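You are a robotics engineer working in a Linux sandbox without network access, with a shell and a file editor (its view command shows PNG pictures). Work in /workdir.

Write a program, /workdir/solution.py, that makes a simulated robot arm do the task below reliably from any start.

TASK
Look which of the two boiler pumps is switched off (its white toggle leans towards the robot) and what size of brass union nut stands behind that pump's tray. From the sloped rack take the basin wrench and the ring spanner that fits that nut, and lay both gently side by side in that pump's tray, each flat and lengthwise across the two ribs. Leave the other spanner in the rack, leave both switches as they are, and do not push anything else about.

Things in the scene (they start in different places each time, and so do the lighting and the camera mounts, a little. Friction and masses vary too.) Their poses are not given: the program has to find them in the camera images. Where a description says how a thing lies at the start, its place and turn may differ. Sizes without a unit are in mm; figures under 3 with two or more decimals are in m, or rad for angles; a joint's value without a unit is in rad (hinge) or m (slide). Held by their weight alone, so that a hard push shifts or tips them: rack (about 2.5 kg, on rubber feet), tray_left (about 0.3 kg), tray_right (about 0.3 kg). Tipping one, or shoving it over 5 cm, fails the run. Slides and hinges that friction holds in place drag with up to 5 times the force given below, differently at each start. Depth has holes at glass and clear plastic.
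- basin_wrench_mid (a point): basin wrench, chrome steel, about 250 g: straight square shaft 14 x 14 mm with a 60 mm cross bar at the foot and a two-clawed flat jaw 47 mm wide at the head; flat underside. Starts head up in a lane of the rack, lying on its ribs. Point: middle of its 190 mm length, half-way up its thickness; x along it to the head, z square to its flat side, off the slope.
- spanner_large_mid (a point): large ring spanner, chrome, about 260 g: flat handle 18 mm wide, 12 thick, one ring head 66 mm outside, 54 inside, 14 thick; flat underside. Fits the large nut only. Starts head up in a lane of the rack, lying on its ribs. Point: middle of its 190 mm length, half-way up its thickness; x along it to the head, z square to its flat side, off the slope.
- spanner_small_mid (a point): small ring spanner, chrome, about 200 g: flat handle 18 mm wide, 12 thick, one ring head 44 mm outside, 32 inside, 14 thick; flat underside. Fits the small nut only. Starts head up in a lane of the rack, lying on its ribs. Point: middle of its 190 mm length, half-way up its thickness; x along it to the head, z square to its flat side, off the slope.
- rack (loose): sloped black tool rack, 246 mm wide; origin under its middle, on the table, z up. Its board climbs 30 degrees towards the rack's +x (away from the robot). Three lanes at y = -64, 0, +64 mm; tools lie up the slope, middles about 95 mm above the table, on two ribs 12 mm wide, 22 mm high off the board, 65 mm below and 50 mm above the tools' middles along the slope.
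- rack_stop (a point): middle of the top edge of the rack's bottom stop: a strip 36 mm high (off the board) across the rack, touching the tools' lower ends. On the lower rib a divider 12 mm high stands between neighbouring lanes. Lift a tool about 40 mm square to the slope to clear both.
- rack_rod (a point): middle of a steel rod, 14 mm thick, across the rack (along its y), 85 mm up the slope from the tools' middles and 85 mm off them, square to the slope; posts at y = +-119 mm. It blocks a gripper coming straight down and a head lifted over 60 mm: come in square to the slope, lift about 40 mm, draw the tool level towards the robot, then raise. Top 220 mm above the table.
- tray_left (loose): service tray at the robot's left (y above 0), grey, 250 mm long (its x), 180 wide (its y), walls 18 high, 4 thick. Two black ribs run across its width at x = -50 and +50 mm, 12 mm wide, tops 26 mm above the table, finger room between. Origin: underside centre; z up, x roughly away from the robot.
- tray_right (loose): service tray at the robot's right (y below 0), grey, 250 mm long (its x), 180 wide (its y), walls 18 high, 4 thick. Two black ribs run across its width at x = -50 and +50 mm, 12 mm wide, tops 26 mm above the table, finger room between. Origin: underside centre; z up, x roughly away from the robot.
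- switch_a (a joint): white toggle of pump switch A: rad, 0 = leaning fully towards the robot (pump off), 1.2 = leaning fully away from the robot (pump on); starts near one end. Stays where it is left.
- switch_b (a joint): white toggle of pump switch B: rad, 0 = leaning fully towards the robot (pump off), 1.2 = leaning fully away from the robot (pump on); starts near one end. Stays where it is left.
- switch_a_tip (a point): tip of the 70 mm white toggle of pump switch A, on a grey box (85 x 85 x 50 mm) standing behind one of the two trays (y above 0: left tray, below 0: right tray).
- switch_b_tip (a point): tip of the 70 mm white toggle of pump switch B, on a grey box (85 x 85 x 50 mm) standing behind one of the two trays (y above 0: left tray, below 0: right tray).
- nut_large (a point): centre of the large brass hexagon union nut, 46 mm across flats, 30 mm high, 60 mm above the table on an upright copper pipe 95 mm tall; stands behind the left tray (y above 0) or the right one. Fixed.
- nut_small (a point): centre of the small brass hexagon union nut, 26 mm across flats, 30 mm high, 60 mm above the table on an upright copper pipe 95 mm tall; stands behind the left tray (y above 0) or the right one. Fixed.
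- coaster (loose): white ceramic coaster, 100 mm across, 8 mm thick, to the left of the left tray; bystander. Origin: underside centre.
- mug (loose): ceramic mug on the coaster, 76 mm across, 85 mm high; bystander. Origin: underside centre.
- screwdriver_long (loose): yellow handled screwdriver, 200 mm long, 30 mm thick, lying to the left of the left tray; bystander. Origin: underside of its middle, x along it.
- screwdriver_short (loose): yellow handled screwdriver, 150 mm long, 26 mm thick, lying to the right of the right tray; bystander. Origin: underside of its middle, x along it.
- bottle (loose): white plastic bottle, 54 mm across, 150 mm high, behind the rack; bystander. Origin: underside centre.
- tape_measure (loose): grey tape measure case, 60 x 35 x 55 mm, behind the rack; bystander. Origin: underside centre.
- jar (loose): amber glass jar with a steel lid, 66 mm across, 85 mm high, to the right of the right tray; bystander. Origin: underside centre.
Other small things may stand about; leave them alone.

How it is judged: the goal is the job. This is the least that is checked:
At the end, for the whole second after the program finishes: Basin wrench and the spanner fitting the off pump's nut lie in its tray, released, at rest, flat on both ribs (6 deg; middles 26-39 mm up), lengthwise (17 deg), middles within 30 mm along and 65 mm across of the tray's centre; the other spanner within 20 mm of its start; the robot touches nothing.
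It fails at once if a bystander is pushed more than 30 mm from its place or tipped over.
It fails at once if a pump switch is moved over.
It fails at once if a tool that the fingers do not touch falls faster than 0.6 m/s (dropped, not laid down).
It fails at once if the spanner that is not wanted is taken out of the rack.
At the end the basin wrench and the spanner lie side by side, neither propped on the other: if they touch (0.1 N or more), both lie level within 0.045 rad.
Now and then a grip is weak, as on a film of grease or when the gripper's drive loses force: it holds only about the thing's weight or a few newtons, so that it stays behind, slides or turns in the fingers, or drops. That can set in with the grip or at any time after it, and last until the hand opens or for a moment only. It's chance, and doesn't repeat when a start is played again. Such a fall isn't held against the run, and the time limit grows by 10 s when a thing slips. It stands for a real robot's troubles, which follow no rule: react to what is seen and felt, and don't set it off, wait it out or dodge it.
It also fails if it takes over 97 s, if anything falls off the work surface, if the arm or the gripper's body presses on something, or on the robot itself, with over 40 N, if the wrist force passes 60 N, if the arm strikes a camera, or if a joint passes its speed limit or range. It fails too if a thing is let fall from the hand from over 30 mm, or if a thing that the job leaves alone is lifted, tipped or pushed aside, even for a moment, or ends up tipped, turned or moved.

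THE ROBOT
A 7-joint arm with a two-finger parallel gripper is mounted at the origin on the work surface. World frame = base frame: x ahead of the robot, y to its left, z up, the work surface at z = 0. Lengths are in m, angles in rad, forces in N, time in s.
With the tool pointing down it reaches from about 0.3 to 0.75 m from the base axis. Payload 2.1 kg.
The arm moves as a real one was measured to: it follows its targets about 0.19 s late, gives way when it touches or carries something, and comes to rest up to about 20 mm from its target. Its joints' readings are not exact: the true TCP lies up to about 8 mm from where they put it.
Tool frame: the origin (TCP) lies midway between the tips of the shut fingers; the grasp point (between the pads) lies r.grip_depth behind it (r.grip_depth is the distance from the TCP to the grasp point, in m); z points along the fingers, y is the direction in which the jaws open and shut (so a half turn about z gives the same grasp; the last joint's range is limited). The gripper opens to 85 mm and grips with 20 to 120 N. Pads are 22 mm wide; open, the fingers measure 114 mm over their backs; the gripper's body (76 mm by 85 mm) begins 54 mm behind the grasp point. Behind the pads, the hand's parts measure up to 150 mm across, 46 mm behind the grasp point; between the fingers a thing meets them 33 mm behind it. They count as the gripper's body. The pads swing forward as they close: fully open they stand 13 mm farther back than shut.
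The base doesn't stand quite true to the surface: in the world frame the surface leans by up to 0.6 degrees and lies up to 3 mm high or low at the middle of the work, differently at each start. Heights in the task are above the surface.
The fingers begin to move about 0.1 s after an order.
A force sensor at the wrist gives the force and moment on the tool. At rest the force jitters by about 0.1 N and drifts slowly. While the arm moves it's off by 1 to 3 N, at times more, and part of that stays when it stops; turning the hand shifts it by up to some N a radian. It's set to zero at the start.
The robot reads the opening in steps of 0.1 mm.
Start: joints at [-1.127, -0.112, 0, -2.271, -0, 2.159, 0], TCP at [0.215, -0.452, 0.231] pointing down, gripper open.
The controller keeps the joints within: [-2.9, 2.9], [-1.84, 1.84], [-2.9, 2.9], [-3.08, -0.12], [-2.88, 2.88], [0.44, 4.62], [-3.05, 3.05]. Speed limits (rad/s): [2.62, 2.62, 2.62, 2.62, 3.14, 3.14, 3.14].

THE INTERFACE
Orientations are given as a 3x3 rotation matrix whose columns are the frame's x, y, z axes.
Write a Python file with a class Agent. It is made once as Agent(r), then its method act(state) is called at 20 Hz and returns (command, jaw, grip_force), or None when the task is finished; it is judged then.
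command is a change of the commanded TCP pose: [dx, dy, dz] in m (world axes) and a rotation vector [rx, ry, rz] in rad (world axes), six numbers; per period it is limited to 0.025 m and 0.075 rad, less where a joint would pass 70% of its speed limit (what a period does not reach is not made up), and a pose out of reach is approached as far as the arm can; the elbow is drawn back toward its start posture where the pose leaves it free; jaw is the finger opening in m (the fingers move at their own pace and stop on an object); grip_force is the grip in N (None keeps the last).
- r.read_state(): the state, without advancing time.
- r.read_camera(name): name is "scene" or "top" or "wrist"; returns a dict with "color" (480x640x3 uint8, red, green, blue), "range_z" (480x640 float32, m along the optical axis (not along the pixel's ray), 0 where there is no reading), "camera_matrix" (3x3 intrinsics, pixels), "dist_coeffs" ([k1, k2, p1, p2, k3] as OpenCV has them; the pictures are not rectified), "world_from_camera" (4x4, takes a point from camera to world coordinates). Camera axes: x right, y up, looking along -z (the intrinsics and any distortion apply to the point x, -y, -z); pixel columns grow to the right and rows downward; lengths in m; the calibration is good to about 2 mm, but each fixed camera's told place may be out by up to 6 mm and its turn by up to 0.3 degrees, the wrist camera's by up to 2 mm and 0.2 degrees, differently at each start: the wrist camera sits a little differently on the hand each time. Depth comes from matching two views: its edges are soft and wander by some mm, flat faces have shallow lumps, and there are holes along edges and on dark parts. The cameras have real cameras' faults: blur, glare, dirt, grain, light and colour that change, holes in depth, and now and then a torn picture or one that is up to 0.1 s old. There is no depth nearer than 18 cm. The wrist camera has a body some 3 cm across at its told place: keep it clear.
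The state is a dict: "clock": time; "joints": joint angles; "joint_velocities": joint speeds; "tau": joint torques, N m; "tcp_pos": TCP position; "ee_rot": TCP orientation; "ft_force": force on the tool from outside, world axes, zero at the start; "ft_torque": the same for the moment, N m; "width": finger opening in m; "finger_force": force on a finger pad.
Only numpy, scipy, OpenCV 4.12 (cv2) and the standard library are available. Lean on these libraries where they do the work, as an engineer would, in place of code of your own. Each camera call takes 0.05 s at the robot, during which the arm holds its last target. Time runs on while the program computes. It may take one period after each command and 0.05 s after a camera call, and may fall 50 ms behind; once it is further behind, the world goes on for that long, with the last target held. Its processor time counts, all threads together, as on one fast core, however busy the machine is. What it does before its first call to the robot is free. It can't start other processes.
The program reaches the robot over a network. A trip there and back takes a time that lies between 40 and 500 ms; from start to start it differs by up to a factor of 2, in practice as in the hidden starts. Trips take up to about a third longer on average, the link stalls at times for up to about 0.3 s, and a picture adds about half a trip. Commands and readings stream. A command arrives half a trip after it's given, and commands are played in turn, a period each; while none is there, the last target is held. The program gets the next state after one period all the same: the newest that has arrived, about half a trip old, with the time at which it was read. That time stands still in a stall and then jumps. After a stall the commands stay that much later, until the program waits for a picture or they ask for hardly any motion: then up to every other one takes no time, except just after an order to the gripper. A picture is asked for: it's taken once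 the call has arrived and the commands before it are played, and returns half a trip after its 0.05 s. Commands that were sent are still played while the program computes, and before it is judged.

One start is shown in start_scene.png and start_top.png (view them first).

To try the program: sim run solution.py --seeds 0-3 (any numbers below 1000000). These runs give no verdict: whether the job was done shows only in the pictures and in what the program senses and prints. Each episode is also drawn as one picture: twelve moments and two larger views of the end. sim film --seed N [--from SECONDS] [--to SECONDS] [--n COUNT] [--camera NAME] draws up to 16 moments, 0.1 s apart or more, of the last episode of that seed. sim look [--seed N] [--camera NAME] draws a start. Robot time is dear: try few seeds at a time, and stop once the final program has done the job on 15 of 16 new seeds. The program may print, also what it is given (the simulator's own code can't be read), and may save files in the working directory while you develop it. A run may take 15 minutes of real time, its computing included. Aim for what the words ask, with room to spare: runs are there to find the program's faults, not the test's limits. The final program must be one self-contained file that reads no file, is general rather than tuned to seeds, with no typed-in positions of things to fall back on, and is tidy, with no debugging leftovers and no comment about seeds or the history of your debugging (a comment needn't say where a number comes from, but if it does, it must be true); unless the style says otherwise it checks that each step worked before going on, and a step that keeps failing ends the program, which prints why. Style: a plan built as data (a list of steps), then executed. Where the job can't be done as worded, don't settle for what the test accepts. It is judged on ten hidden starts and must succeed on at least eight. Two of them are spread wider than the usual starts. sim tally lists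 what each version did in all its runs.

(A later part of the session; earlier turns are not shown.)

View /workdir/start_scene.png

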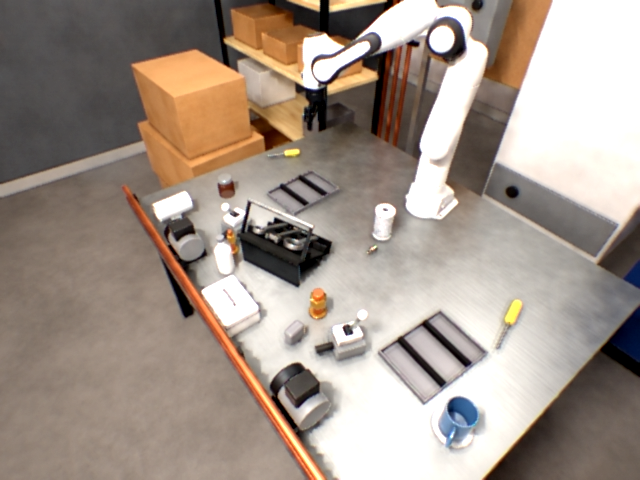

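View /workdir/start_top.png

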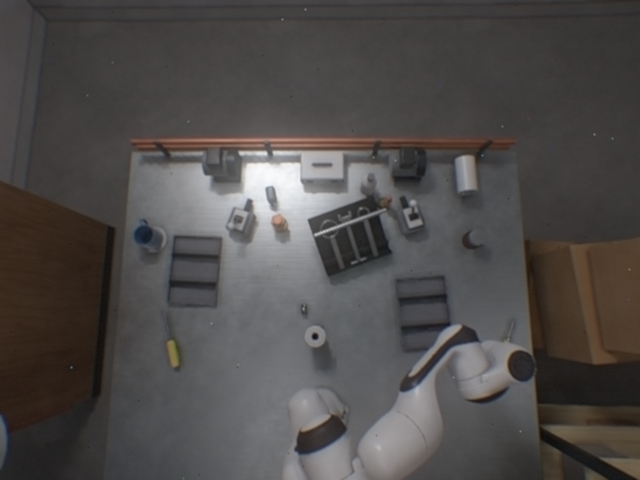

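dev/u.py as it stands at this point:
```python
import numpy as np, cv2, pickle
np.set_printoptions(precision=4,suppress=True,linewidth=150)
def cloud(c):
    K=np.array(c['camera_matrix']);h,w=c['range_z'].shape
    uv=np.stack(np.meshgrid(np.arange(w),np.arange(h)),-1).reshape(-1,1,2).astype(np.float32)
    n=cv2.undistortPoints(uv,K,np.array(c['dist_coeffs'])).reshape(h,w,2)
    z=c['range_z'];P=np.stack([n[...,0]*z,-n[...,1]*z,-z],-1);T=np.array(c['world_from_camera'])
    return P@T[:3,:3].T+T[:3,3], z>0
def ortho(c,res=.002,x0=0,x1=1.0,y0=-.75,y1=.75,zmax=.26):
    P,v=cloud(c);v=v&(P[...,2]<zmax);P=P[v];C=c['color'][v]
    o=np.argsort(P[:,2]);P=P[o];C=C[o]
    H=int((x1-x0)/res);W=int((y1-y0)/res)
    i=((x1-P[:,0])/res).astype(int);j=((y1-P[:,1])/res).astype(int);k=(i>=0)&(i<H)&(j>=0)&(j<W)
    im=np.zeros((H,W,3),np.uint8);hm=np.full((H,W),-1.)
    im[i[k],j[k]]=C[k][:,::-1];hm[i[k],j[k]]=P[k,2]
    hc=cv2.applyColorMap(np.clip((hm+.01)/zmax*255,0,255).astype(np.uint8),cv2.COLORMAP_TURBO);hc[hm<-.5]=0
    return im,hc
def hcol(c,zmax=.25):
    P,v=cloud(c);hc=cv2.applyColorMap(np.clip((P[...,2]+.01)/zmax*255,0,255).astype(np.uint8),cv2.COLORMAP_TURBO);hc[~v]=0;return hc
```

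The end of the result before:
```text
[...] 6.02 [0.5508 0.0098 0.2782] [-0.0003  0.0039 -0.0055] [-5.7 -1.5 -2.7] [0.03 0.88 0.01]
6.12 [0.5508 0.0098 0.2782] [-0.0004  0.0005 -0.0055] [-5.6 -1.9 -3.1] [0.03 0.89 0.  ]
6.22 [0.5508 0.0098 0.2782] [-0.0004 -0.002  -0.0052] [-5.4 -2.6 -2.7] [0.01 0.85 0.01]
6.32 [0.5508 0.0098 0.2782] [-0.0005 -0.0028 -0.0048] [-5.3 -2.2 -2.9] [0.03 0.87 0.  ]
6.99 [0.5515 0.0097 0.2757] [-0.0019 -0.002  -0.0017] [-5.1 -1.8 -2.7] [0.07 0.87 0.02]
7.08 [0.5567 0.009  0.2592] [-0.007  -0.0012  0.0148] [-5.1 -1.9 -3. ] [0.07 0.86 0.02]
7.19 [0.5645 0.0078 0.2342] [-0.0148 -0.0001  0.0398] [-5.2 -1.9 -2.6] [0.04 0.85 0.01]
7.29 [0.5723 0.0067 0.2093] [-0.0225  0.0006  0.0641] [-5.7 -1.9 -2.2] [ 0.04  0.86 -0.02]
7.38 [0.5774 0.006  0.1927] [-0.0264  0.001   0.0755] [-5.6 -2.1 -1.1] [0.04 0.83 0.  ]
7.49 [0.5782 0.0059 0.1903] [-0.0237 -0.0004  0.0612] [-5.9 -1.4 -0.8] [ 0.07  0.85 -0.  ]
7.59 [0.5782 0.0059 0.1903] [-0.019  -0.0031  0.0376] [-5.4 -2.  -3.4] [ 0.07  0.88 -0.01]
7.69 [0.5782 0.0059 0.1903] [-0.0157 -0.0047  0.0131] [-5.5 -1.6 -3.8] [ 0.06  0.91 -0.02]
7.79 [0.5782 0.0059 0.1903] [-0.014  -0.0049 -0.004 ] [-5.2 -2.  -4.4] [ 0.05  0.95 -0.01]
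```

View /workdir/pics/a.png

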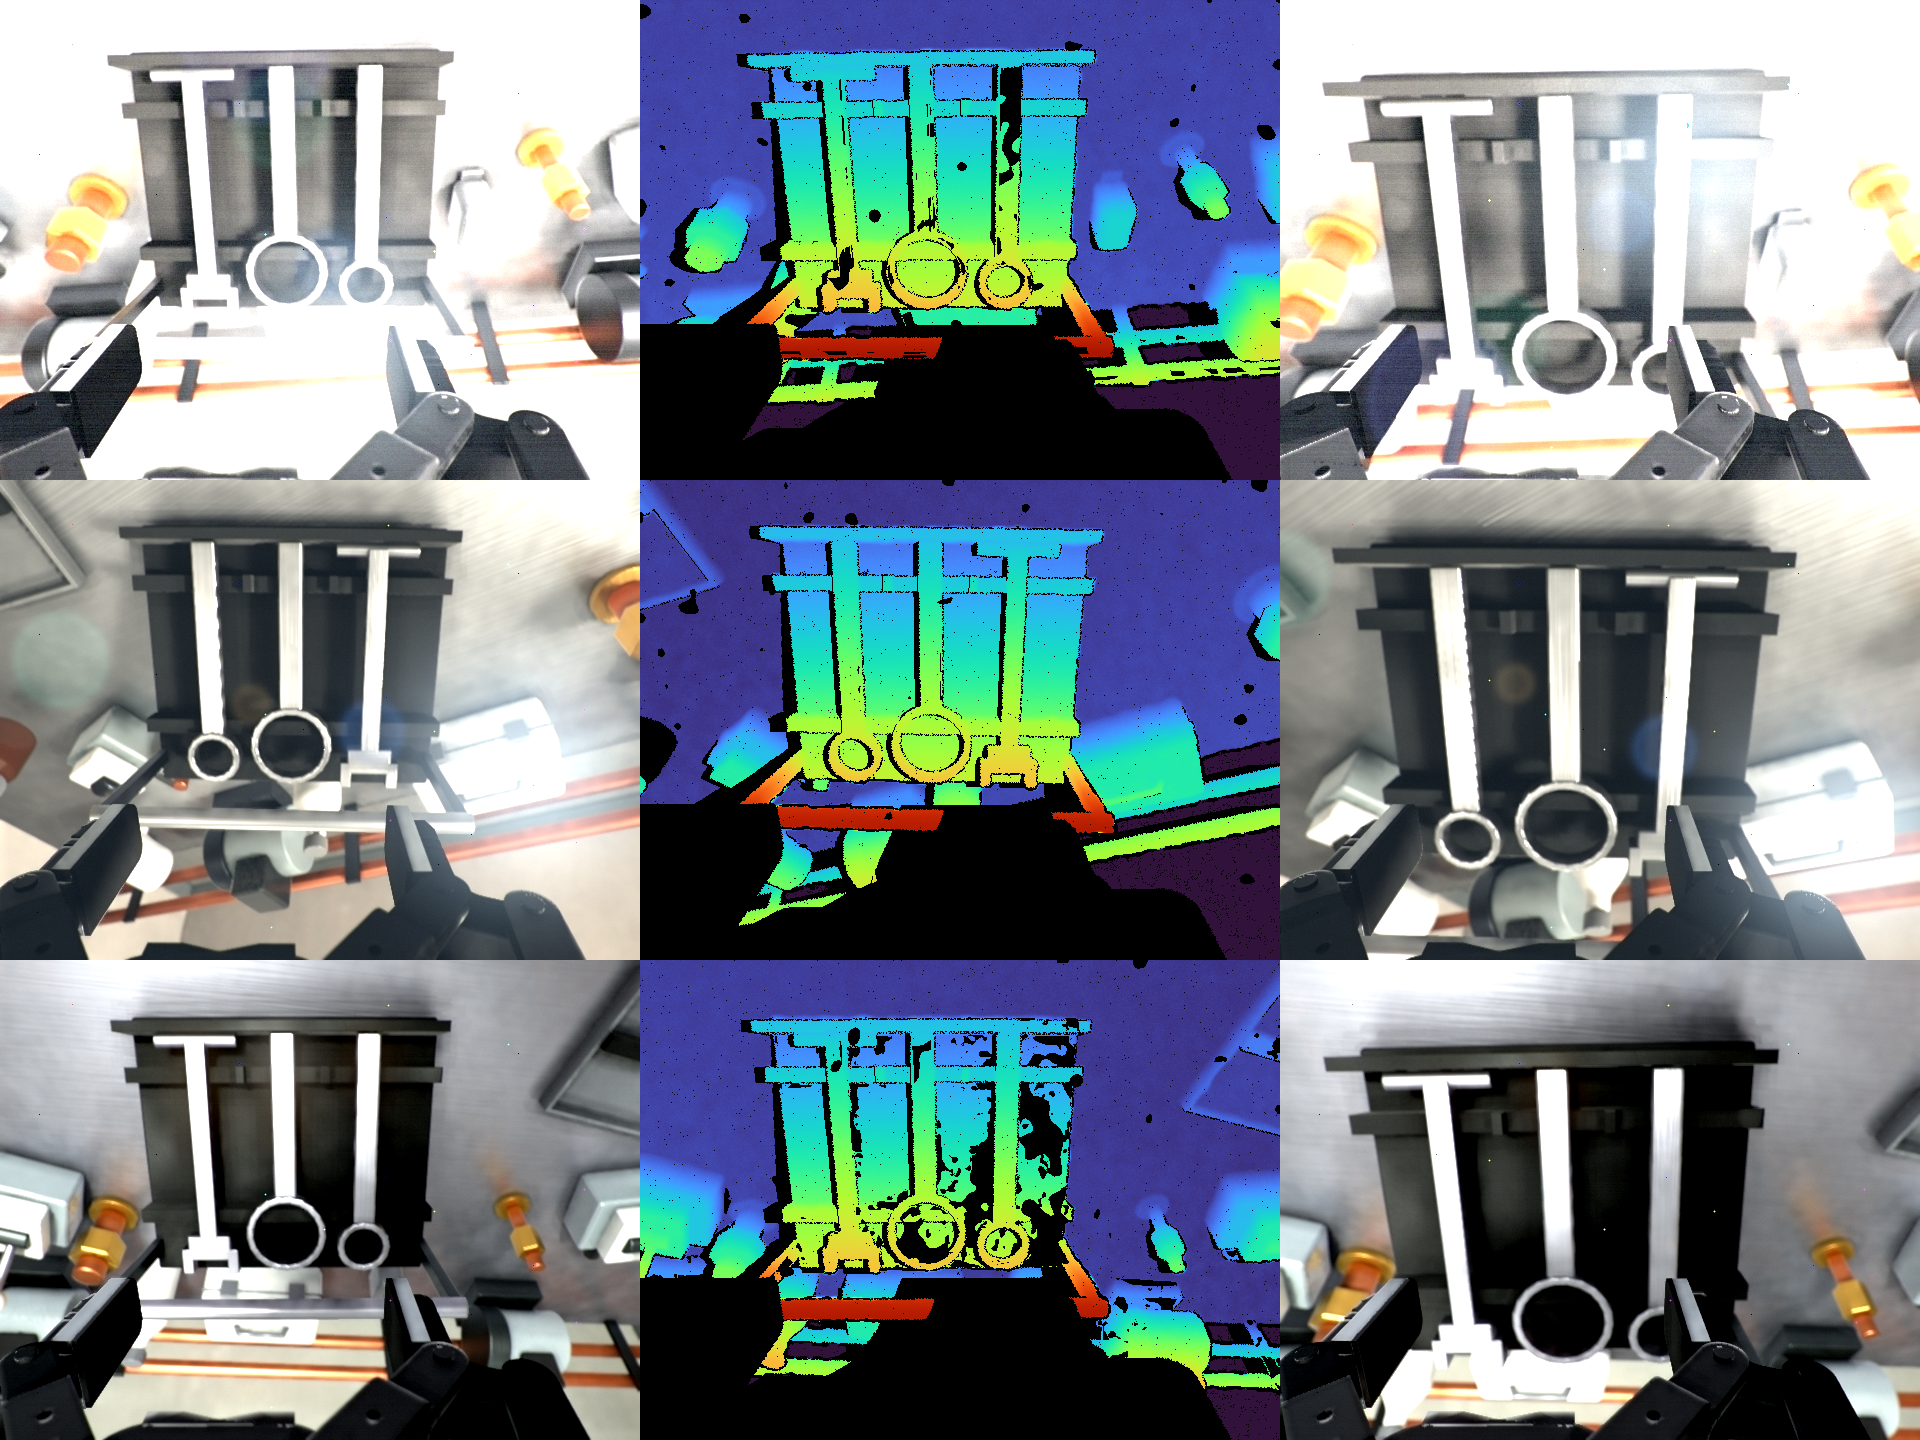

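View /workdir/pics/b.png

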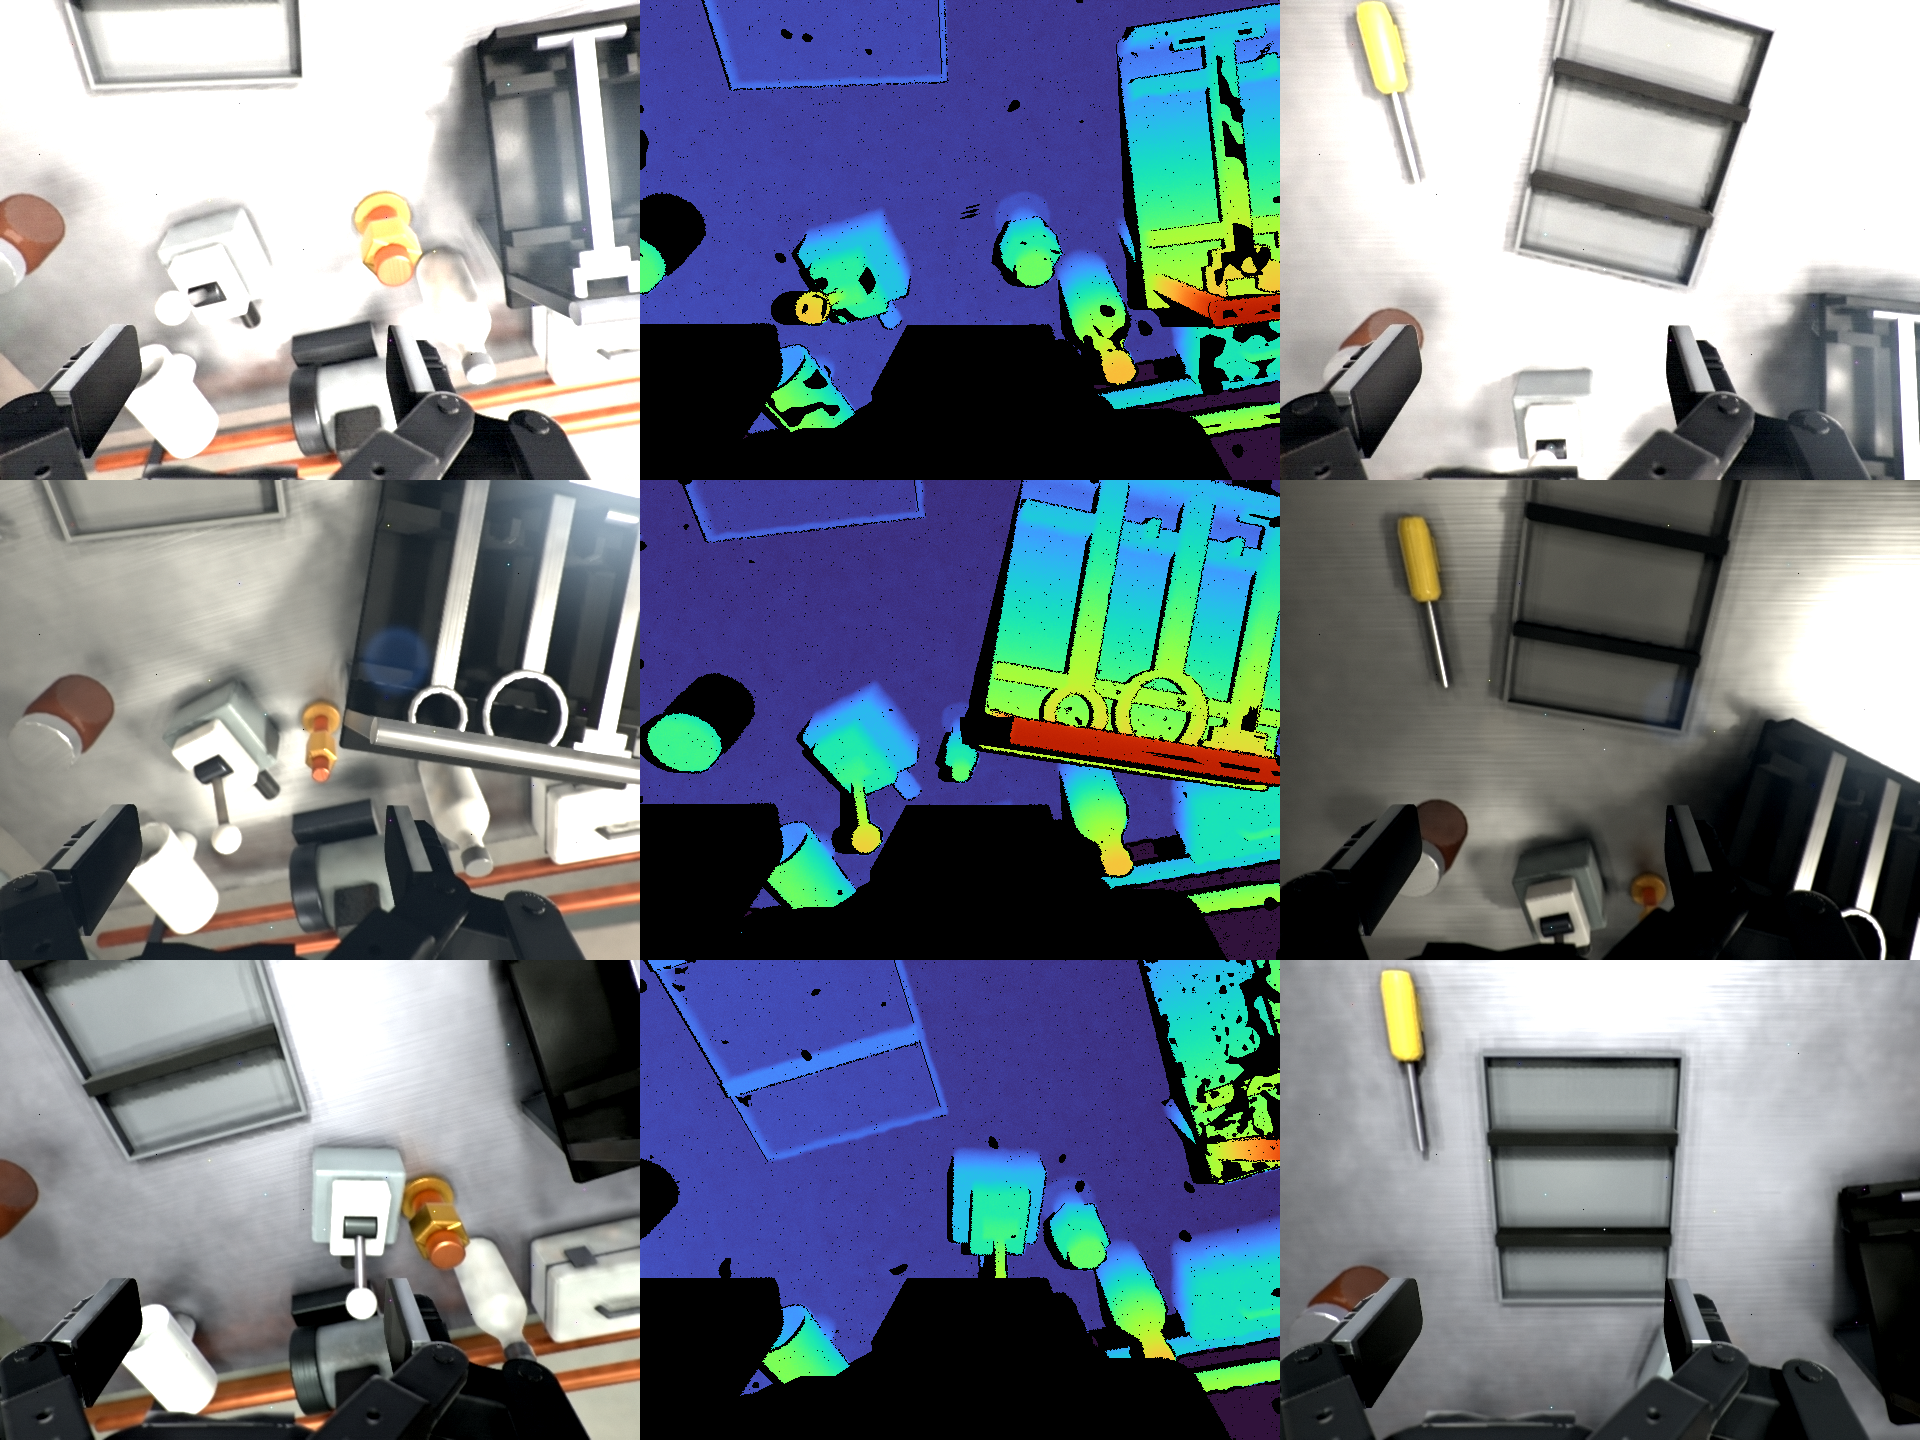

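```bash
cd /workdir; cat > dev/v4.py <<'E'
from u import *
from scipy.spatial.transform import Rotation as Rot
out=[]
for s,mid,yaw in ((31093,[0.6082386,-0.10560122,0.095],-.4645),(31244,[0.52756162,0.0253705,0.095],.0919)):
    c=pickle.load(open(f'data/e_{s}.pkl','rb'))['rack'];P,v=cloud(c)
    R=Rot.from_euler('ZY',[yaw,-np.pi/6]).as_matrix();L=(P-mid)@R
    m=v&(abs(L[...,0])<.04)&(abs(L[...,1])<.1);print(np.histogram(L[m][:,2],np.arange(-.04,.02,.002))[0]);top=np.median(L[m&(L[...,2]>-.005)][:,2]);print(top,np.median(P[v&(P[...,2]<.015)&(P[...,2]>-.02)][:,2]))
    a=np.arange(-.14,.14,.0004);X,Y=np.meshgrid(a,a);W=np.stack([X,Y,X*0+top],-1)@R.T+mid
    T=c['world_from_camera'];C=(W-T[:3,3])@T[:3,:3]*[1,-1,-1]
    uv=cv2.projectPoints(C.reshape(-1,3),np.zeros(3),np.zeros(3),c['camera_matrix'],c['dist_coeffs'])[0].reshape(len(a),-1,2).astype(np.float32)
    h=cv2.applyColorMap(np.clip((L[...,2]-top+.04)/.05*255,0,255).astype(np.uint8),cv2.COLORMAP_TURBO);h[~v]=0
    ims=[cv2.remap(i,uv,None,cv2.INTER_LINEAR) for i in (c['color'][...,::-1].copy(),h)]
    for i in ims: i[::25,::3]=(0,0,255);i[::3,::25]=(0,0,255)
    out.append(np.hstack(ims))
cv2.imwrite('pics/a.png',np.vstack(out))
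E
python3 dev/v4.py
```

View /workdir/pics/a.png

```text
[   0    0    0    0    0   66 4058 8841  835   71   46   32   23   27   25   20   15   19   34   42   63  106  249 2165 2374 1451  177    0    0]
0.008348397932850353 0.004622047122192829
[   0    0    0    0  143 5353 4325  116   22    9   10    9   13   17    9   12   12   17   31   56   96  296 2789 2082 1096   21    0    0    0]
0.005977047700235131 0.0042613787780415024
```

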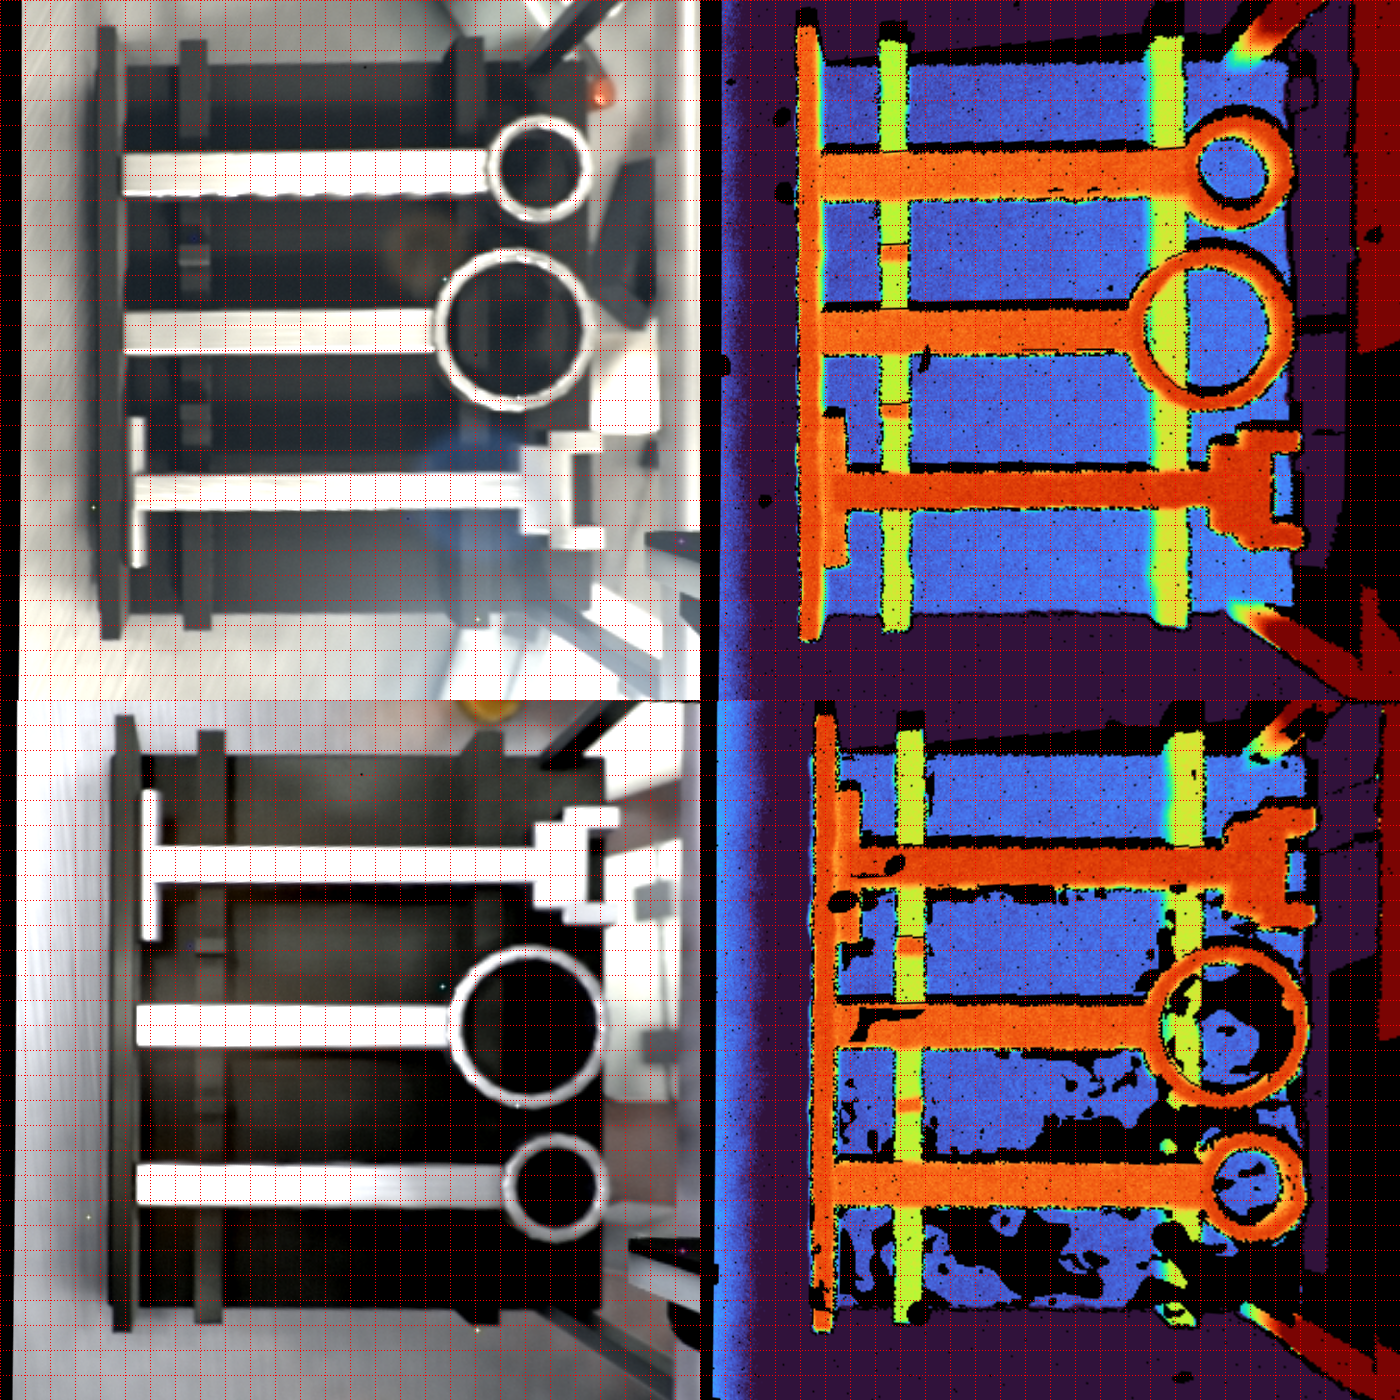

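```bash
cd /workdir; cat > solution.py <<'E'
"""Lay the basin wrench and the fitting ring spanner in the tray of the pump that is off.

The top camera gives the rough layout; whatever is decided on or touched is measured
again with the wrist camera. The job is the list of steps in build_plan(). Every step
checks its result and names the step to go back to if it fails.

Poses are 4x4 matrices in the world frame. Units: m, rad, N, s.
"""
from collections import Counter, deque, namedtuple
from itertools import product

import cv2
import numpy as np
from scipy import ndimage
from scipy.spatial import cKDTree
from scipy.spatial.transform import Rotation

cv2.setNumThreads(1)

# The things.
SLOPE = np.radians(30)
RACK_TOOL_HEIGHT = 0.095
ROD_AHEAD = 0.085 * (np.cos(SLOPE) - np.sin(SLOPE))  # level distance from the tools' middles
ROD_TOP = 0.220
RIB_TOP = 0.026
BOX_TOP = 0.050
TOOL_HALF_LENGTH = 0.095
TOOL_HALF_THICKNESS = 0.0065
WRENCH = "basin wrench"
SHAFT_WIDTH = {WRENCH: 0.014, "large spanner": 0.018, "small spanner": 0.018}
SIDES = {"left": 1, "right": -1}

# The robot.
PERIOD = 0.05
LAG_PERIODS = 8  # from giving a command to reading its effect
JAW_OPEN = 0.085
GRIP_FORCE = 60.0
GRIP_DEPTH = 0.014  # how far the finger tips reach past the middle of a shaft
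TRAVEL_HEIGHT = ROD_TOP + 0.05
BERTH_OFFSET = 0.040  # of each tool from the tray's centre line


class StepFailed(Exception):
    """A step did not get the result it was after."""


# ---------------------------------------------------------------- poses

def pose(rotation, position):
    matrix = np.eye(4)
    matrix[:3, :3] = rotation
    matrix[:3, 3] = position
    return matrix


def shift(x=0.0, y=0.0, z=0.0):
    return pose(np.eye(3), (x, y, z))


def turn(axis, angle):
    return pose(Rotation.from_euler(axis, angle).as_matrix(), 0.0)


def to_world(frame, points):
    return np.asarray(points) @ frame[:3, :3].T + frame[:3, 3]


def to_local(frame, points):
    return (np.asarray(points) - frame[:3, 3]) @ frame[:3, :3]


def yaw_of(frame):
    return np.arctan2(frame[1, 0], frame[0, 0])


def at_height(frame, z):
    return shift(z=z - frame[2, 3]) @ frame


def difference(start, end):
    """Translation and rotation vector, in world axes, that lead from start to end."""
    spin = Rotation.from_matrix(end[:3, :3] @ start[:3, :3].T).as_rotvec()
    return np.r_[end[:3, 3] - start[:3, 3], spin]


def displaced(start, change):
    spin = Rotation.from_rotvec(change[3:]).as_matrix()
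    return pose(spin @ start[:3, :3], start[:3, 3] + change[:3])


# ---------------------------------------------------------------- outlines, seen from above

def rectangle(x, y, length, width):
    return (abs(x) <= length / 2) & (abs(y) <= width / 2)


def rod_outline(x, y):
    return rectangle(x, y, 0.014, 0.252)


def box_outline(x, y):
    return rectangle(x, y, 0.085, 0.085)


def tray_outline(x, y):
    walls = rectangle(x, y, 0.252, 0.182) & ~rectangle(x, y, 0.240, 0.170)
    return walls | rectangle(abs(x) - 0.050, y, 0.013, 0.180)


def wrench_outline(x, y):
    shaft = rectangle(x + 0.010, y, 0.170, 0.015)
    cross_bar = rectangle(x + 0.091, y, 0.008, 0.060)
    jaw = rectangle(x - 0.073, y, 0.022, 0.035)
    claws = rectangle(x - 0.085, abs(y) - 0.019, 0.020, 0.009)
    return shaft | cross_bar | jaw | claws


def spanner_outline(ring_radius):
    centre = TOOL_HALF_LENGTH - ring_radius

    def outline(x, y):
        radius = np.hypot(x - centre, y)
        handle = (x >= -TOOL_HALF_LENGTH) & (x <= centre) & (abs(y) <= 0.009)
        return (handle | (radius <= ring_radius)) & (radius >= ring_radius - 0.006)
    return outline


TOOL_OUTLINES = {WRENCH: wrench_outline,
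                 "large spanner": spanner_outline(0.033),
                 "small spanner": spanner_outline(0.022)}


def grid(half_x, half_y, cell):
    nx, ny = int(half_x / cell), int(half_y / cell)
    return np.mgrid[-nx:nx + 1, -ny:ny + 1] * cell


def template(outline, yaw, size, cell):
    """Weights that give 1 for evidence of +1 on the outline and -1 in a band round it."""
    x, y = grid(*size, cell)
    c, s = np.cos(yaw), np.sin(yaw)
    inside = outline(c * x + s * y, c * y - s * x)
    gap = cv2.distanceTransform(np.uint8(~inside), cv2.DIST_L2, 3)
    band = (gap > 1.5) & (gap <= 5.5)
    return np.float32(inside / inside.sum() - band / band.sum()) / 2


# ---------------------------------------------------------------- perception

Match = namedtuple("Match", "score pose")


def best(matches):
    return max(matches, key=lambda match: match.score)


def fit_plane(points, tolerances):
    """Fit z = a x + b y + c, dropping the outliers by each tolerance in turn."""
    terms = np.c_[points[:, :2], np.ones(len(points))]
    plane = np.array([0.0, 0.0, np.median(points[:, 2])])
    for tolerance in tolerances:
        near = abs(points[:, 2] - terms @ plane) < tolerance
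        plane = np.linalg.lstsq(terms[near], points[near, 2], rcond=None)[0]
    return plane


def plane_frame(plane):
    a, b, c = plane
    return shift(z=c) @ turn("y", -np.arctan(a)) @ turn("x", np.arctan(b))


class View:
    """One picture as world points, with their heights above the table seen in it."""

    rays = {}

    def __init__(self, shot):
        self.color = shot["color"]
        self.gray = cv2.cvtColor(self.color, cv2.COLOR_RGB2GRAY)
        self.camera = np.asarray(shot["world_from_camera"], float)
        self.lens = (np.asarray(shot["camera_matrix"], float),
                     np.asarray(shot["dist_coeffs"], float))
        depth = shot["range_z"]
        self.valid = depth > 0
        self.points = to_world(self.camera, self.pixel_rays() * depth[..., None])
        self.points[~self.valid] = np.nan
        sample = self.points[::5, ::5].reshape(-1, 3)
        sample = sample[abs(sample[:, 2]) < 0.025]
        self.table = np.eye(4)
        if len(sample) > 300:
            self.table = plane_frame(fit_plane(sample, (0.012, 0.008, 0.005, 0.004)))
        self.height = self.above(self.table)

    def pixel_rays(self):
        key = self.lens[0].tobytes()
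        if key not in self.rays:
            rows, columns = np.indices(self.gray.shape, dtype=np.float32)
            flat = cv2.undistortPoints(np.dstack([columns, rows]).reshape(-1, 1, 2), *self.lens)
            flat = flat.reshape(*rows.shape, 2)
            self.rays[key] = np.dstack([flat[..., 0], -flat[..., 1], -np.ones_like(rows)])
        return self.rays[key]

    def above(self, frame):
        """Each pixel's distance above the xy plane of the frame; NaN where depth is missing."""
        return self.points @ frame[:3, 2] - frame[:3, 3] @ frame[:3, 2]

    def on_table(self, frame, height=0.0):
        """The frame set level with the table as this view sees it, at a height above it."""
        return self.table @ shift(frame[0, 3], frame[1, 3], height) @ turn("z", yaw_of(frame))

    def rectify(self, image, frame, size, cell):
        """Resample an image on grid(*size, cell) in the xy plane of the frame."""
        nx, ny = int(size[0] / cell), int(size[1] / cell)
        seen = np.diag([1, -1, -1, 1]) @ np.linalg.inv(self.camera) @ frame
        from_grid = np.array([[0, cell, -nx * cell], [cell, 0, -ny * cell], [0, 0, 1]])
        homography = seen[:3, [0, 1, 3]] @ from_grid
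        maps = cv2.initUndistortRectifyMap(*self.lens, np.linalg.inv(homography), np.eye(3),
                                           (2 * ny + 1, 2 * nx + 1), cv2.CV_32FC1)
        return cv2.remap(np.float32(image), *maps, cv2.INTER_LINEAR)

    def match(self, evidence, outline, size, frame, reach, yaws, cell):
        """Best place of an outline in the plane of a frame, within reach (x, y) of its origin.

        evidence runs from +1 (this pixel shows the thing) to -1 (it does not);
        size is the half extent (x, y) that holds the outline at all the yaws.
        """
        flat = self.rectify(evidence, frame, np.add(size, reach), cell)
        matches = []
        for yaw in yaws:
            scores = cv2.matchTemplate(flat, template(outline, yaw, size, cell), cv2.TM_CCORR)
            peak = np.unravel_index(scores.argmax(), scores.shape)
            place = (np.array(peak) - np.array(scores.shape) // 2) * cell
            matches.append(Match(float(scores[peak]), frame @ shift(*place) @ turn("z", yaw)))
        return best(matches)

    def surface_evidence(self, frame):
        """Evidence for a face in the plane of a frame: +1 in it, -1 below, 0 where hidden.

        Holes in the depth are judged by brightness, as learnt from the pixels nearby.
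        """
        level = self.above(frame)
        evidence = np.where(level < 0.009, np.clip((level + 0.007) / 0.002, -1, 1), 0.0)
        thinned = np.s_[::2, ::2]
        nearby = np.linalg.norm(self.points[thinned] - frame[:3, 3], axis=-1) < 0.09
        shade = self.gray // 32
        on, off = (np.bincount(shade[thinned][nearby & (sign * evidence[thinned] > 0.9)],
                               minlength=8) + 5.0 for sign in (1, -1))
        on, off = on / on.sum(), off / off.sum()
        return np.where(self.valid, evidence, 0.7 * ((on - off) / (on + off))[shade])


def find_rack(top):
    """Level frame on the table under the tools' middles, found by the rod."""
    evidence = np.select([abs(top.height - ROD_TOP + 0.01) < 0.03, top.height < 0.18], [1, -1])
    rod = top.match(evidence, rod_outline, (0.13, 0.15), top.table @ shift(0.6, 0, ROD_TOP - 0.004),
                    (0.25, 0.35), np.radians(np.arange(-50, 51, 2)), 0.004)
    if rod.score < 0.3:
        raise StepFailed("the rack is not to be seen")
    return top.on_table(rod.pose) @ shift(x=-ROD_AHEAD)


def find_tray_roughly(top, sign):
    """From afar, ribs and walls show as low, dark ridges."""
    dark = cv2.morphologyEx(np.log(np.float32(top.gray) + 10), cv2.MORPH_BLACKHAT, np.ones((9, 9)))
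    raised = np.nan_to_num(np.clip(top.height / 0.015, 0, 1))
    tall = cv2.dilate(np.uint8(top.height > 0.045), np.ones((7, 7))) > 0
    evidence = np.where(tall, 0, raised + np.clip(dark / 0.4, 0, 1))
    tray = top.match(evidence, tray_outline, (0.18, 0.18), top.table @ shift(0.45, sign * 0.4, 0.02),
                     (0.25, 0.3), np.radians(np.arange(-40, 41, 4)), 0.004)
    if tray.score < 0.12:
        raise StepFailed("a tray is not to be seen")
    return top.on_table(tray.pose)


def find_tray(view, guess):
    frame = view.on_table(guess, RIB_TOP - 0.005)
    tray = view.match(view.surface_evidence(frame), tray_outline, (0.15, 0.12), frame,
                      (0.04, 0.04), np.radians(np.arange(-7, 7.1, 1)), 0.002)
    if tray.score < 0.4:
        raise StepFailed("the tray is not where it was expected")
    return view.on_table(tray.pose)


def find_switch(view, around, reach):
    """The switch box near a frame, and how far its knob leans away from the robot (or None)."""
    height = view.height
    evidence = np.select([height < 0.03, height < 0.065, height < 0.1], [-1.0, 1.0, 0.5])
    box = view.match(evidence, box_outline, (0.08, 0.08), view.on_table(around, BOX_TOP),
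                     reach, np.radians(np.arange(-45, 45, 6)), 0.003)
    if box.score < 0.45:
        raise StepFailed("a switch box is not to be seen")
    knob = to_local(box.pose, view.points[(height > 0.108) & (height < 0.16)])
    knob = knob[rectangle(knob[:, 0], knob[:, 1], 0.13, 0.05)]
    lean = float(np.median(knob[:, 0])) if len(knob) >= 5 else 0.0
    return box.pose, lean if abs(lean) > 0.015 else None


def measure_nut(view, sign):
    """Width of the brass nut on its short upright pipe, on one side of the table."""
    red, _, blue = np.moveaxis(np.float32(cv2.blur(view.color, (3, 3))), -1, 0)
    warmth = (red - blue) / (red + blue + 20)
    warmth -= np.median(warmth[abs(view.height) < 0.005])
    brassy = (warmth > 0.1) & (view.height > 0.04) & (sign * view.points[..., 1] > 0)
    labels, _ = ndimage.label(cv2.dilate(np.uint8(brassy), np.ones((5, 5))))
    nuts = []
    for label, window in enumerate(ndimage.find_objects(labels), 1):
        part = brassy[window] & (labels[window] == label)
        points, height = view.points[window][part][:, :2], view.height[window][part]
        pipe_top, nut = points[abs(height - 0.095) < 0.006], points[abs(height - 0.062) < 0.017]
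        if len(pipe_top) < 40 or len(nut) < 100 or np.ptp(points, axis=0).max() > 0.08:
            continue
        axis, _ = cv2.minEnclosingCircle(np.float32(pipe_top))
        nuts.append((len(points), 2 * np.percentile(np.linalg.norm(nut - axis, axis=1), 80)))
    if not nuts:
        raise StepFailed("the nut is not to be seen")
    return max(nuts)[1]


def fit_tool(view, kind, guess, reach, yaws):
    """Match of a tool that lies about in the plane of a guess, or None if it is not there."""
    outline = TOOL_OUTLINES[kind]
    face = guess @ shift(z=TOOL_HALF_THICKNESS)
    face = view.match(view.surface_evidence(face), outline, (0.12, 0.07), face, reach, yaws, 0.002).pose
    local = to_local(face, view.points[::2, ::2].reshape(-1, 3))
    local = local[abs(local[:, 2]) < 0.009]
    local = local[outline(local[:, 0], local[:, 1])]
    if len(local) < 100:
        return None
    face = face @ plane_frame(fit_plane(local, (0.006, 0.004, 0.003)))
    evidence = view.surface_evidence(face)
    fits = {name: view.match(evidence, shape, (0.11, 0.05), face, (0.008, 0.005),
                             np.radians(np.arange(-2, 2.1, 0.5)), 0.0015)
            for name, shape in TOOL_OUTLINES.items()}
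    fit = fits[kind]
    if fit.score < 0.55 or fit is not best(fits.values()):
        return None
    return Match(fit.score, fit.pose @ shift(z=-TOOL_HALF_THICKNESS))


def find_bars(view, count=16):
    """Frames along the narrow, straight ridges in a view, x along the ridge and z upward."""
    height = np.float32(np.nan_to_num(view.height, nan=0.0))
    height = np.where(view.valid, height, cv2.morphologyEx(height, cv2.MORPH_CLOSE, np.ones((15, 15))))
    ridge = cv2.morphologyEx(height, cv2.MORPH_TOPHAT, np.ones((37, 37))) > 0.007
    ridge = cv2.erode(np.uint8(ridge), np.ones((5, 5))) > 0
    points = view.points[::3, ::3][(ridge & view.valid)[::3, ::3]]
    random = np.random.default_rng(0)
    for _ in range(count):
        if len(points) < 60:
            return
        tree = cKDTree(points)
        lines = []
        for seed in points[random.choice(len(points), 40)]:
            patch = points[tree.query_ball_point(seed, 0.03)]
            for _ in range(2):
                if len(patch) < 10:
                    break
                along, centre = cv2.fitLine(np.float32(patch), cv2.DIST_L2, 0, 0.01, 0.01).reshape(2, 3)
                run = (points - centre) @ along
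                off = np.linalg.norm(points - centre - run[:, None] * along, axis=1)
                members = (off < 0.008) & (abs(run) < 0.09)
                patch = points[members]
            else:
                lines.append((members, along, centre))
        if not lines:
            return
        members, along, centre = max(lines, key=lambda line: line[0].sum())
        points = points[~members]
        if members.sum() >= 50 and abs(along[2]) < 0.8:
            yield (shift(*centre) @ turn("z", np.arctan2(along[1], along[0]))
                   @ turn("y", -np.arcsin(along[2])) @ shift(z=-TOOL_HALF_THICKNESS))


def find_tool(view, kind, support):
    """Pose of a tool: lengthwise on the support if it lies so, else anywhere in view; or None."""
    fit = fit_tool(view, kind, support, (0.03, 0.09), np.radians(np.arange(-9, 10, 3)))
    if fit is not None:
        return fit.pose
    either_way = np.radians([-3, 0, 3, 177, 180, 183])
    for bar in find_bars(view):
        fit = fit_tool(view, kind, bar, (0.07, 0.008), either_way)
        if fit is not None and fit.score > 0.62:
            return fit.pose
    return None
E
cat > dev/t1.py <<'E'
import sys,time; sys.path.insert(0,'.')
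from u import *
import solution as S, glob
om=S.View.match
def m(s,*a):
    r=om(s,*a); print('<%.2f>'%r.score,end=' '); return r
S.View.match=m
f=lambda T:(T[:3,3].round(3).tolist(),round(float(np.degrees(S.yaw_of(T))),1),round(float(np.degrees(np.arcsin(T[2,0]))),1),round(float(np.degrees(np.arcsin(T[2,1]))),1))
if __name__=='__main__':
  for fn in sorted(glob.glob('data/s*.pkl')):
    d=pickle.load(open(fn,'rb'));t=time.process_time();v=S.View(d['top']);print(fn,f(S.find_rack(v)))
    for sg in (1,-1):
        tr=S.find_tray_roughly(v,sg);b,l=S.find_switch(v,S.shift(tr[0,3]+.28,sg*.35),(.14,.28));print(f(tr),f(b),l)
    print(time.process_time()-t)
  for s in (32001,31093,31244):
    d=pickle.load(open(f'data/e_{s}.pkl','rb'));v=S.View(d['top']);rack=S.find_rack(v)
    for sg,n in ((1,'sw2'),(-1,'sw')):
        tr=S.find_tray_roughly(v,sg);b,l=S.find_switch(v,S.shift(tr[0,3]+.28,sg*.35),(.14,.28))
        w=S.View(d[n]);b,l=S.find_switch(w,b,(.03,.03));print(f(b),l,S.measure_nut(w,sg))
    print(f(tr),f(S.find_tray(S.View(d['tray']),tr)))
    w=S.View(d['rack'])
    for k in S.TOOL_OUTLINES:
        t=time.process_time();T=S.find_tool(w,k,w.on_table(rack,.095)@S.turn('y',-S.SLOPE));print(k,f(T),S.to_local(rack,T[:3,3]),time.process_time()-t)
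        t=time.process_time();T=S.find_tool(w,k,w.on_table(tr,.03));print('  bars',T is not None and f(T),time.process_time()-t)
E
OMP_NUM_THREADS=1 python3 dev/t1.py
```

```text
<0.74> data/s0.pkl ([0.629, -0.001, 0.006], -8.0, -0.1, 0.4)
<0.46> <0.74> ([0.454, 0.468, 0.01], 8.0, 0.0, 0.4) ([0.698, 0.344, 0.059], 21.0, 0.1, 0.4) 0.031220993792603114
<0.48> <0.71> ([0.386, -0.316, 0.004], -16.0, -0.1, 0.4) ([0.672, -0.395, 0.054], 3.0, -0.0, 0.4) -0.030017728901796596
0.10571613799999996
<0.71> data/s1.pkl ([0.567, 0.038, -0.005], 10.0, -0.4, 0.3)
<0.53> <0.77> ([0.346, 0.36, -0.002], 0.0, -0.5, 0.2) ([0.684, 0.383, 0.045], 27.0, -0.3, 0.4) 0.038631105620583146
<0.46> <0.76> ([0.362, -0.448, -0.005], 0.0, -0.5, 0.2) ([0.643, -0.359, 0.043], 21.0, -0.4, 0.4) -0.03555693534179612
0.06951822300000005
<0.68> data/s2.pkl ([0.603, -0.108, 0.005], -26.0, 0.1, 0.5)
<0.53> <0.74> ([0.414, 0.256, 0.007], -12.0, 0.2, 0.4) ([0.676, 0.278, 0.058], 3.0, 0.3, 0.4) -0.02665256219342707
<0.45> <0.75> ([0.354, -0.34, 0.003], -12.0, 0.2, 0.4) ([0.676, -0.389, 0.054], 15.0, 0.4, 0.3) 0.03642485307886693
0.06741585399999994
<0.72> data/s3.pkl ([0.535, -0.109, 0.001], -28.0, 0.4, 0.2)
<0.52> <0.71> ([0.394, 0.292, 0.0], -8.0, 0.5, 0.0) ([0.652, 0.362, 0.052], -15.0, 0.5, 0.1) -0.03888094183575695
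<0.52> <0.77> ([0.37, -0.436, 0.0], 0.0, 0.5, -0.0) ([0.601, -0.434, 0.052], -33.0, 0.4, 0.2) 0.03931011667855849
0.06365710599999996
<0.64> data/s4.pkl ([0.526, 0.021, -0.004], 6.0, -0.4, -0.0)
<0.49> <0.71> ([0.406, 0.368, -0.004], -8.0, -0.3, -0.1) ([0.626, 0.404, 0.045], 15.0, -0.4, 0.0) -0.03456254951932451
<0.54> <0.71> ([0.458, -0.364, -0.003], 0.0, -0.3, -0.1) ([0.675, -0.26, 0.046], -21.0, -0.3, -0.2) 0.03907880597960499
0.06596330399999994
<0.77> data/s5.pkl ([0.549, 0.024, -0.005], -4.0, -0.0, 0.5)
<0.48> <0.70> ([0.382, 0.3, -0.003], -12.0, -0.1, 0.5) ([0.716, 0.266, 0.047], -3.0, -0.0, 0.5) 0.03704481286089843
<0.49> <0.72> ([0.394, -0.224, -0.007], -8.0, -0.1, 0.5) ([0.698, -0.284, 0.042], 21.0, 0.2, 0.5) -0.0388059494462791
0.06616956499999993
<0.74> <0.46> <0.74> <0.68> ([0.694, 0.336, 0.061], 18.0, 0.7, 0.0) 0.023547811409788195 0.02898938931577084
<0.48> <0.71> <0.63> ([0.663, -0.404, 0.057], -0.0, 0.1, -0.7) -0.03146366308549255 0.049710874142780095
<0.64> ([0.386, -0.316, 0.004], -16.0, -0.1, 0.4) ([0.383, -0.327, 0.004], -15.0, -0.0, -0.8)
<0.79> <0.78> <0.51> <0.69> basin wrench ([0.624, -0.075, 0.103], -7.4, 31.2, -1.0) [ 0.0048 -0.073   0.0975] 0.04003401399999995
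<0.02> <0.50> <0.50> <0.39> <0.48> <0.80> <0.77> <0.51> <0.69>   bars ([0.624, -0.075, 0.104], -7.2, 31.2, -1.2) 0.12533903199999996
<0.83> <0.49> <0.86> <0.55> large spanner ([0.632, -0.012, 0.102], -8.0, 31.1, 0.3) [ 0.0035 -0.0094  0.0952] 0.03841247499999989
<0.03> <0.82> <0.48> <0.85> <0.56>   bars ([0.632, -0.011, 0.102], -7.5, 31.1, -0.1) 0.07549853100000004
<0.80> <0.69> <0.55> <0.81> small spanner ([0.64, 0.052, 0.102], -8.0, 31.2, 0.7) [0.0035 0.0547 0.0949] 0.04081341499999991
<0.02> <0.64> <0.46> <0.50> <0.64>   bars ([0.611, -0.009, 0.089], -6.3, 30.7, -1.6) 0.07488992199999989
<0.68> <0.53> <0.74> <0.68> 
Traceback (most recent call last):
  File "/workdir/dev/t1.py", line 19, in <module>
    w=S.View(d[n]);b,l=S.find_switch(w,b,(.03,.03));print(f(b),l,S.measure_nut(w,sg))
                                                                 ~~~~~~~~~~~~~^^^^^^
  File "/workdir/solution.py", line 315, in measure_nut
    raise StepFailed("the nut is not to be seen")
solution.StepFailed: the nut is not to be seen
```

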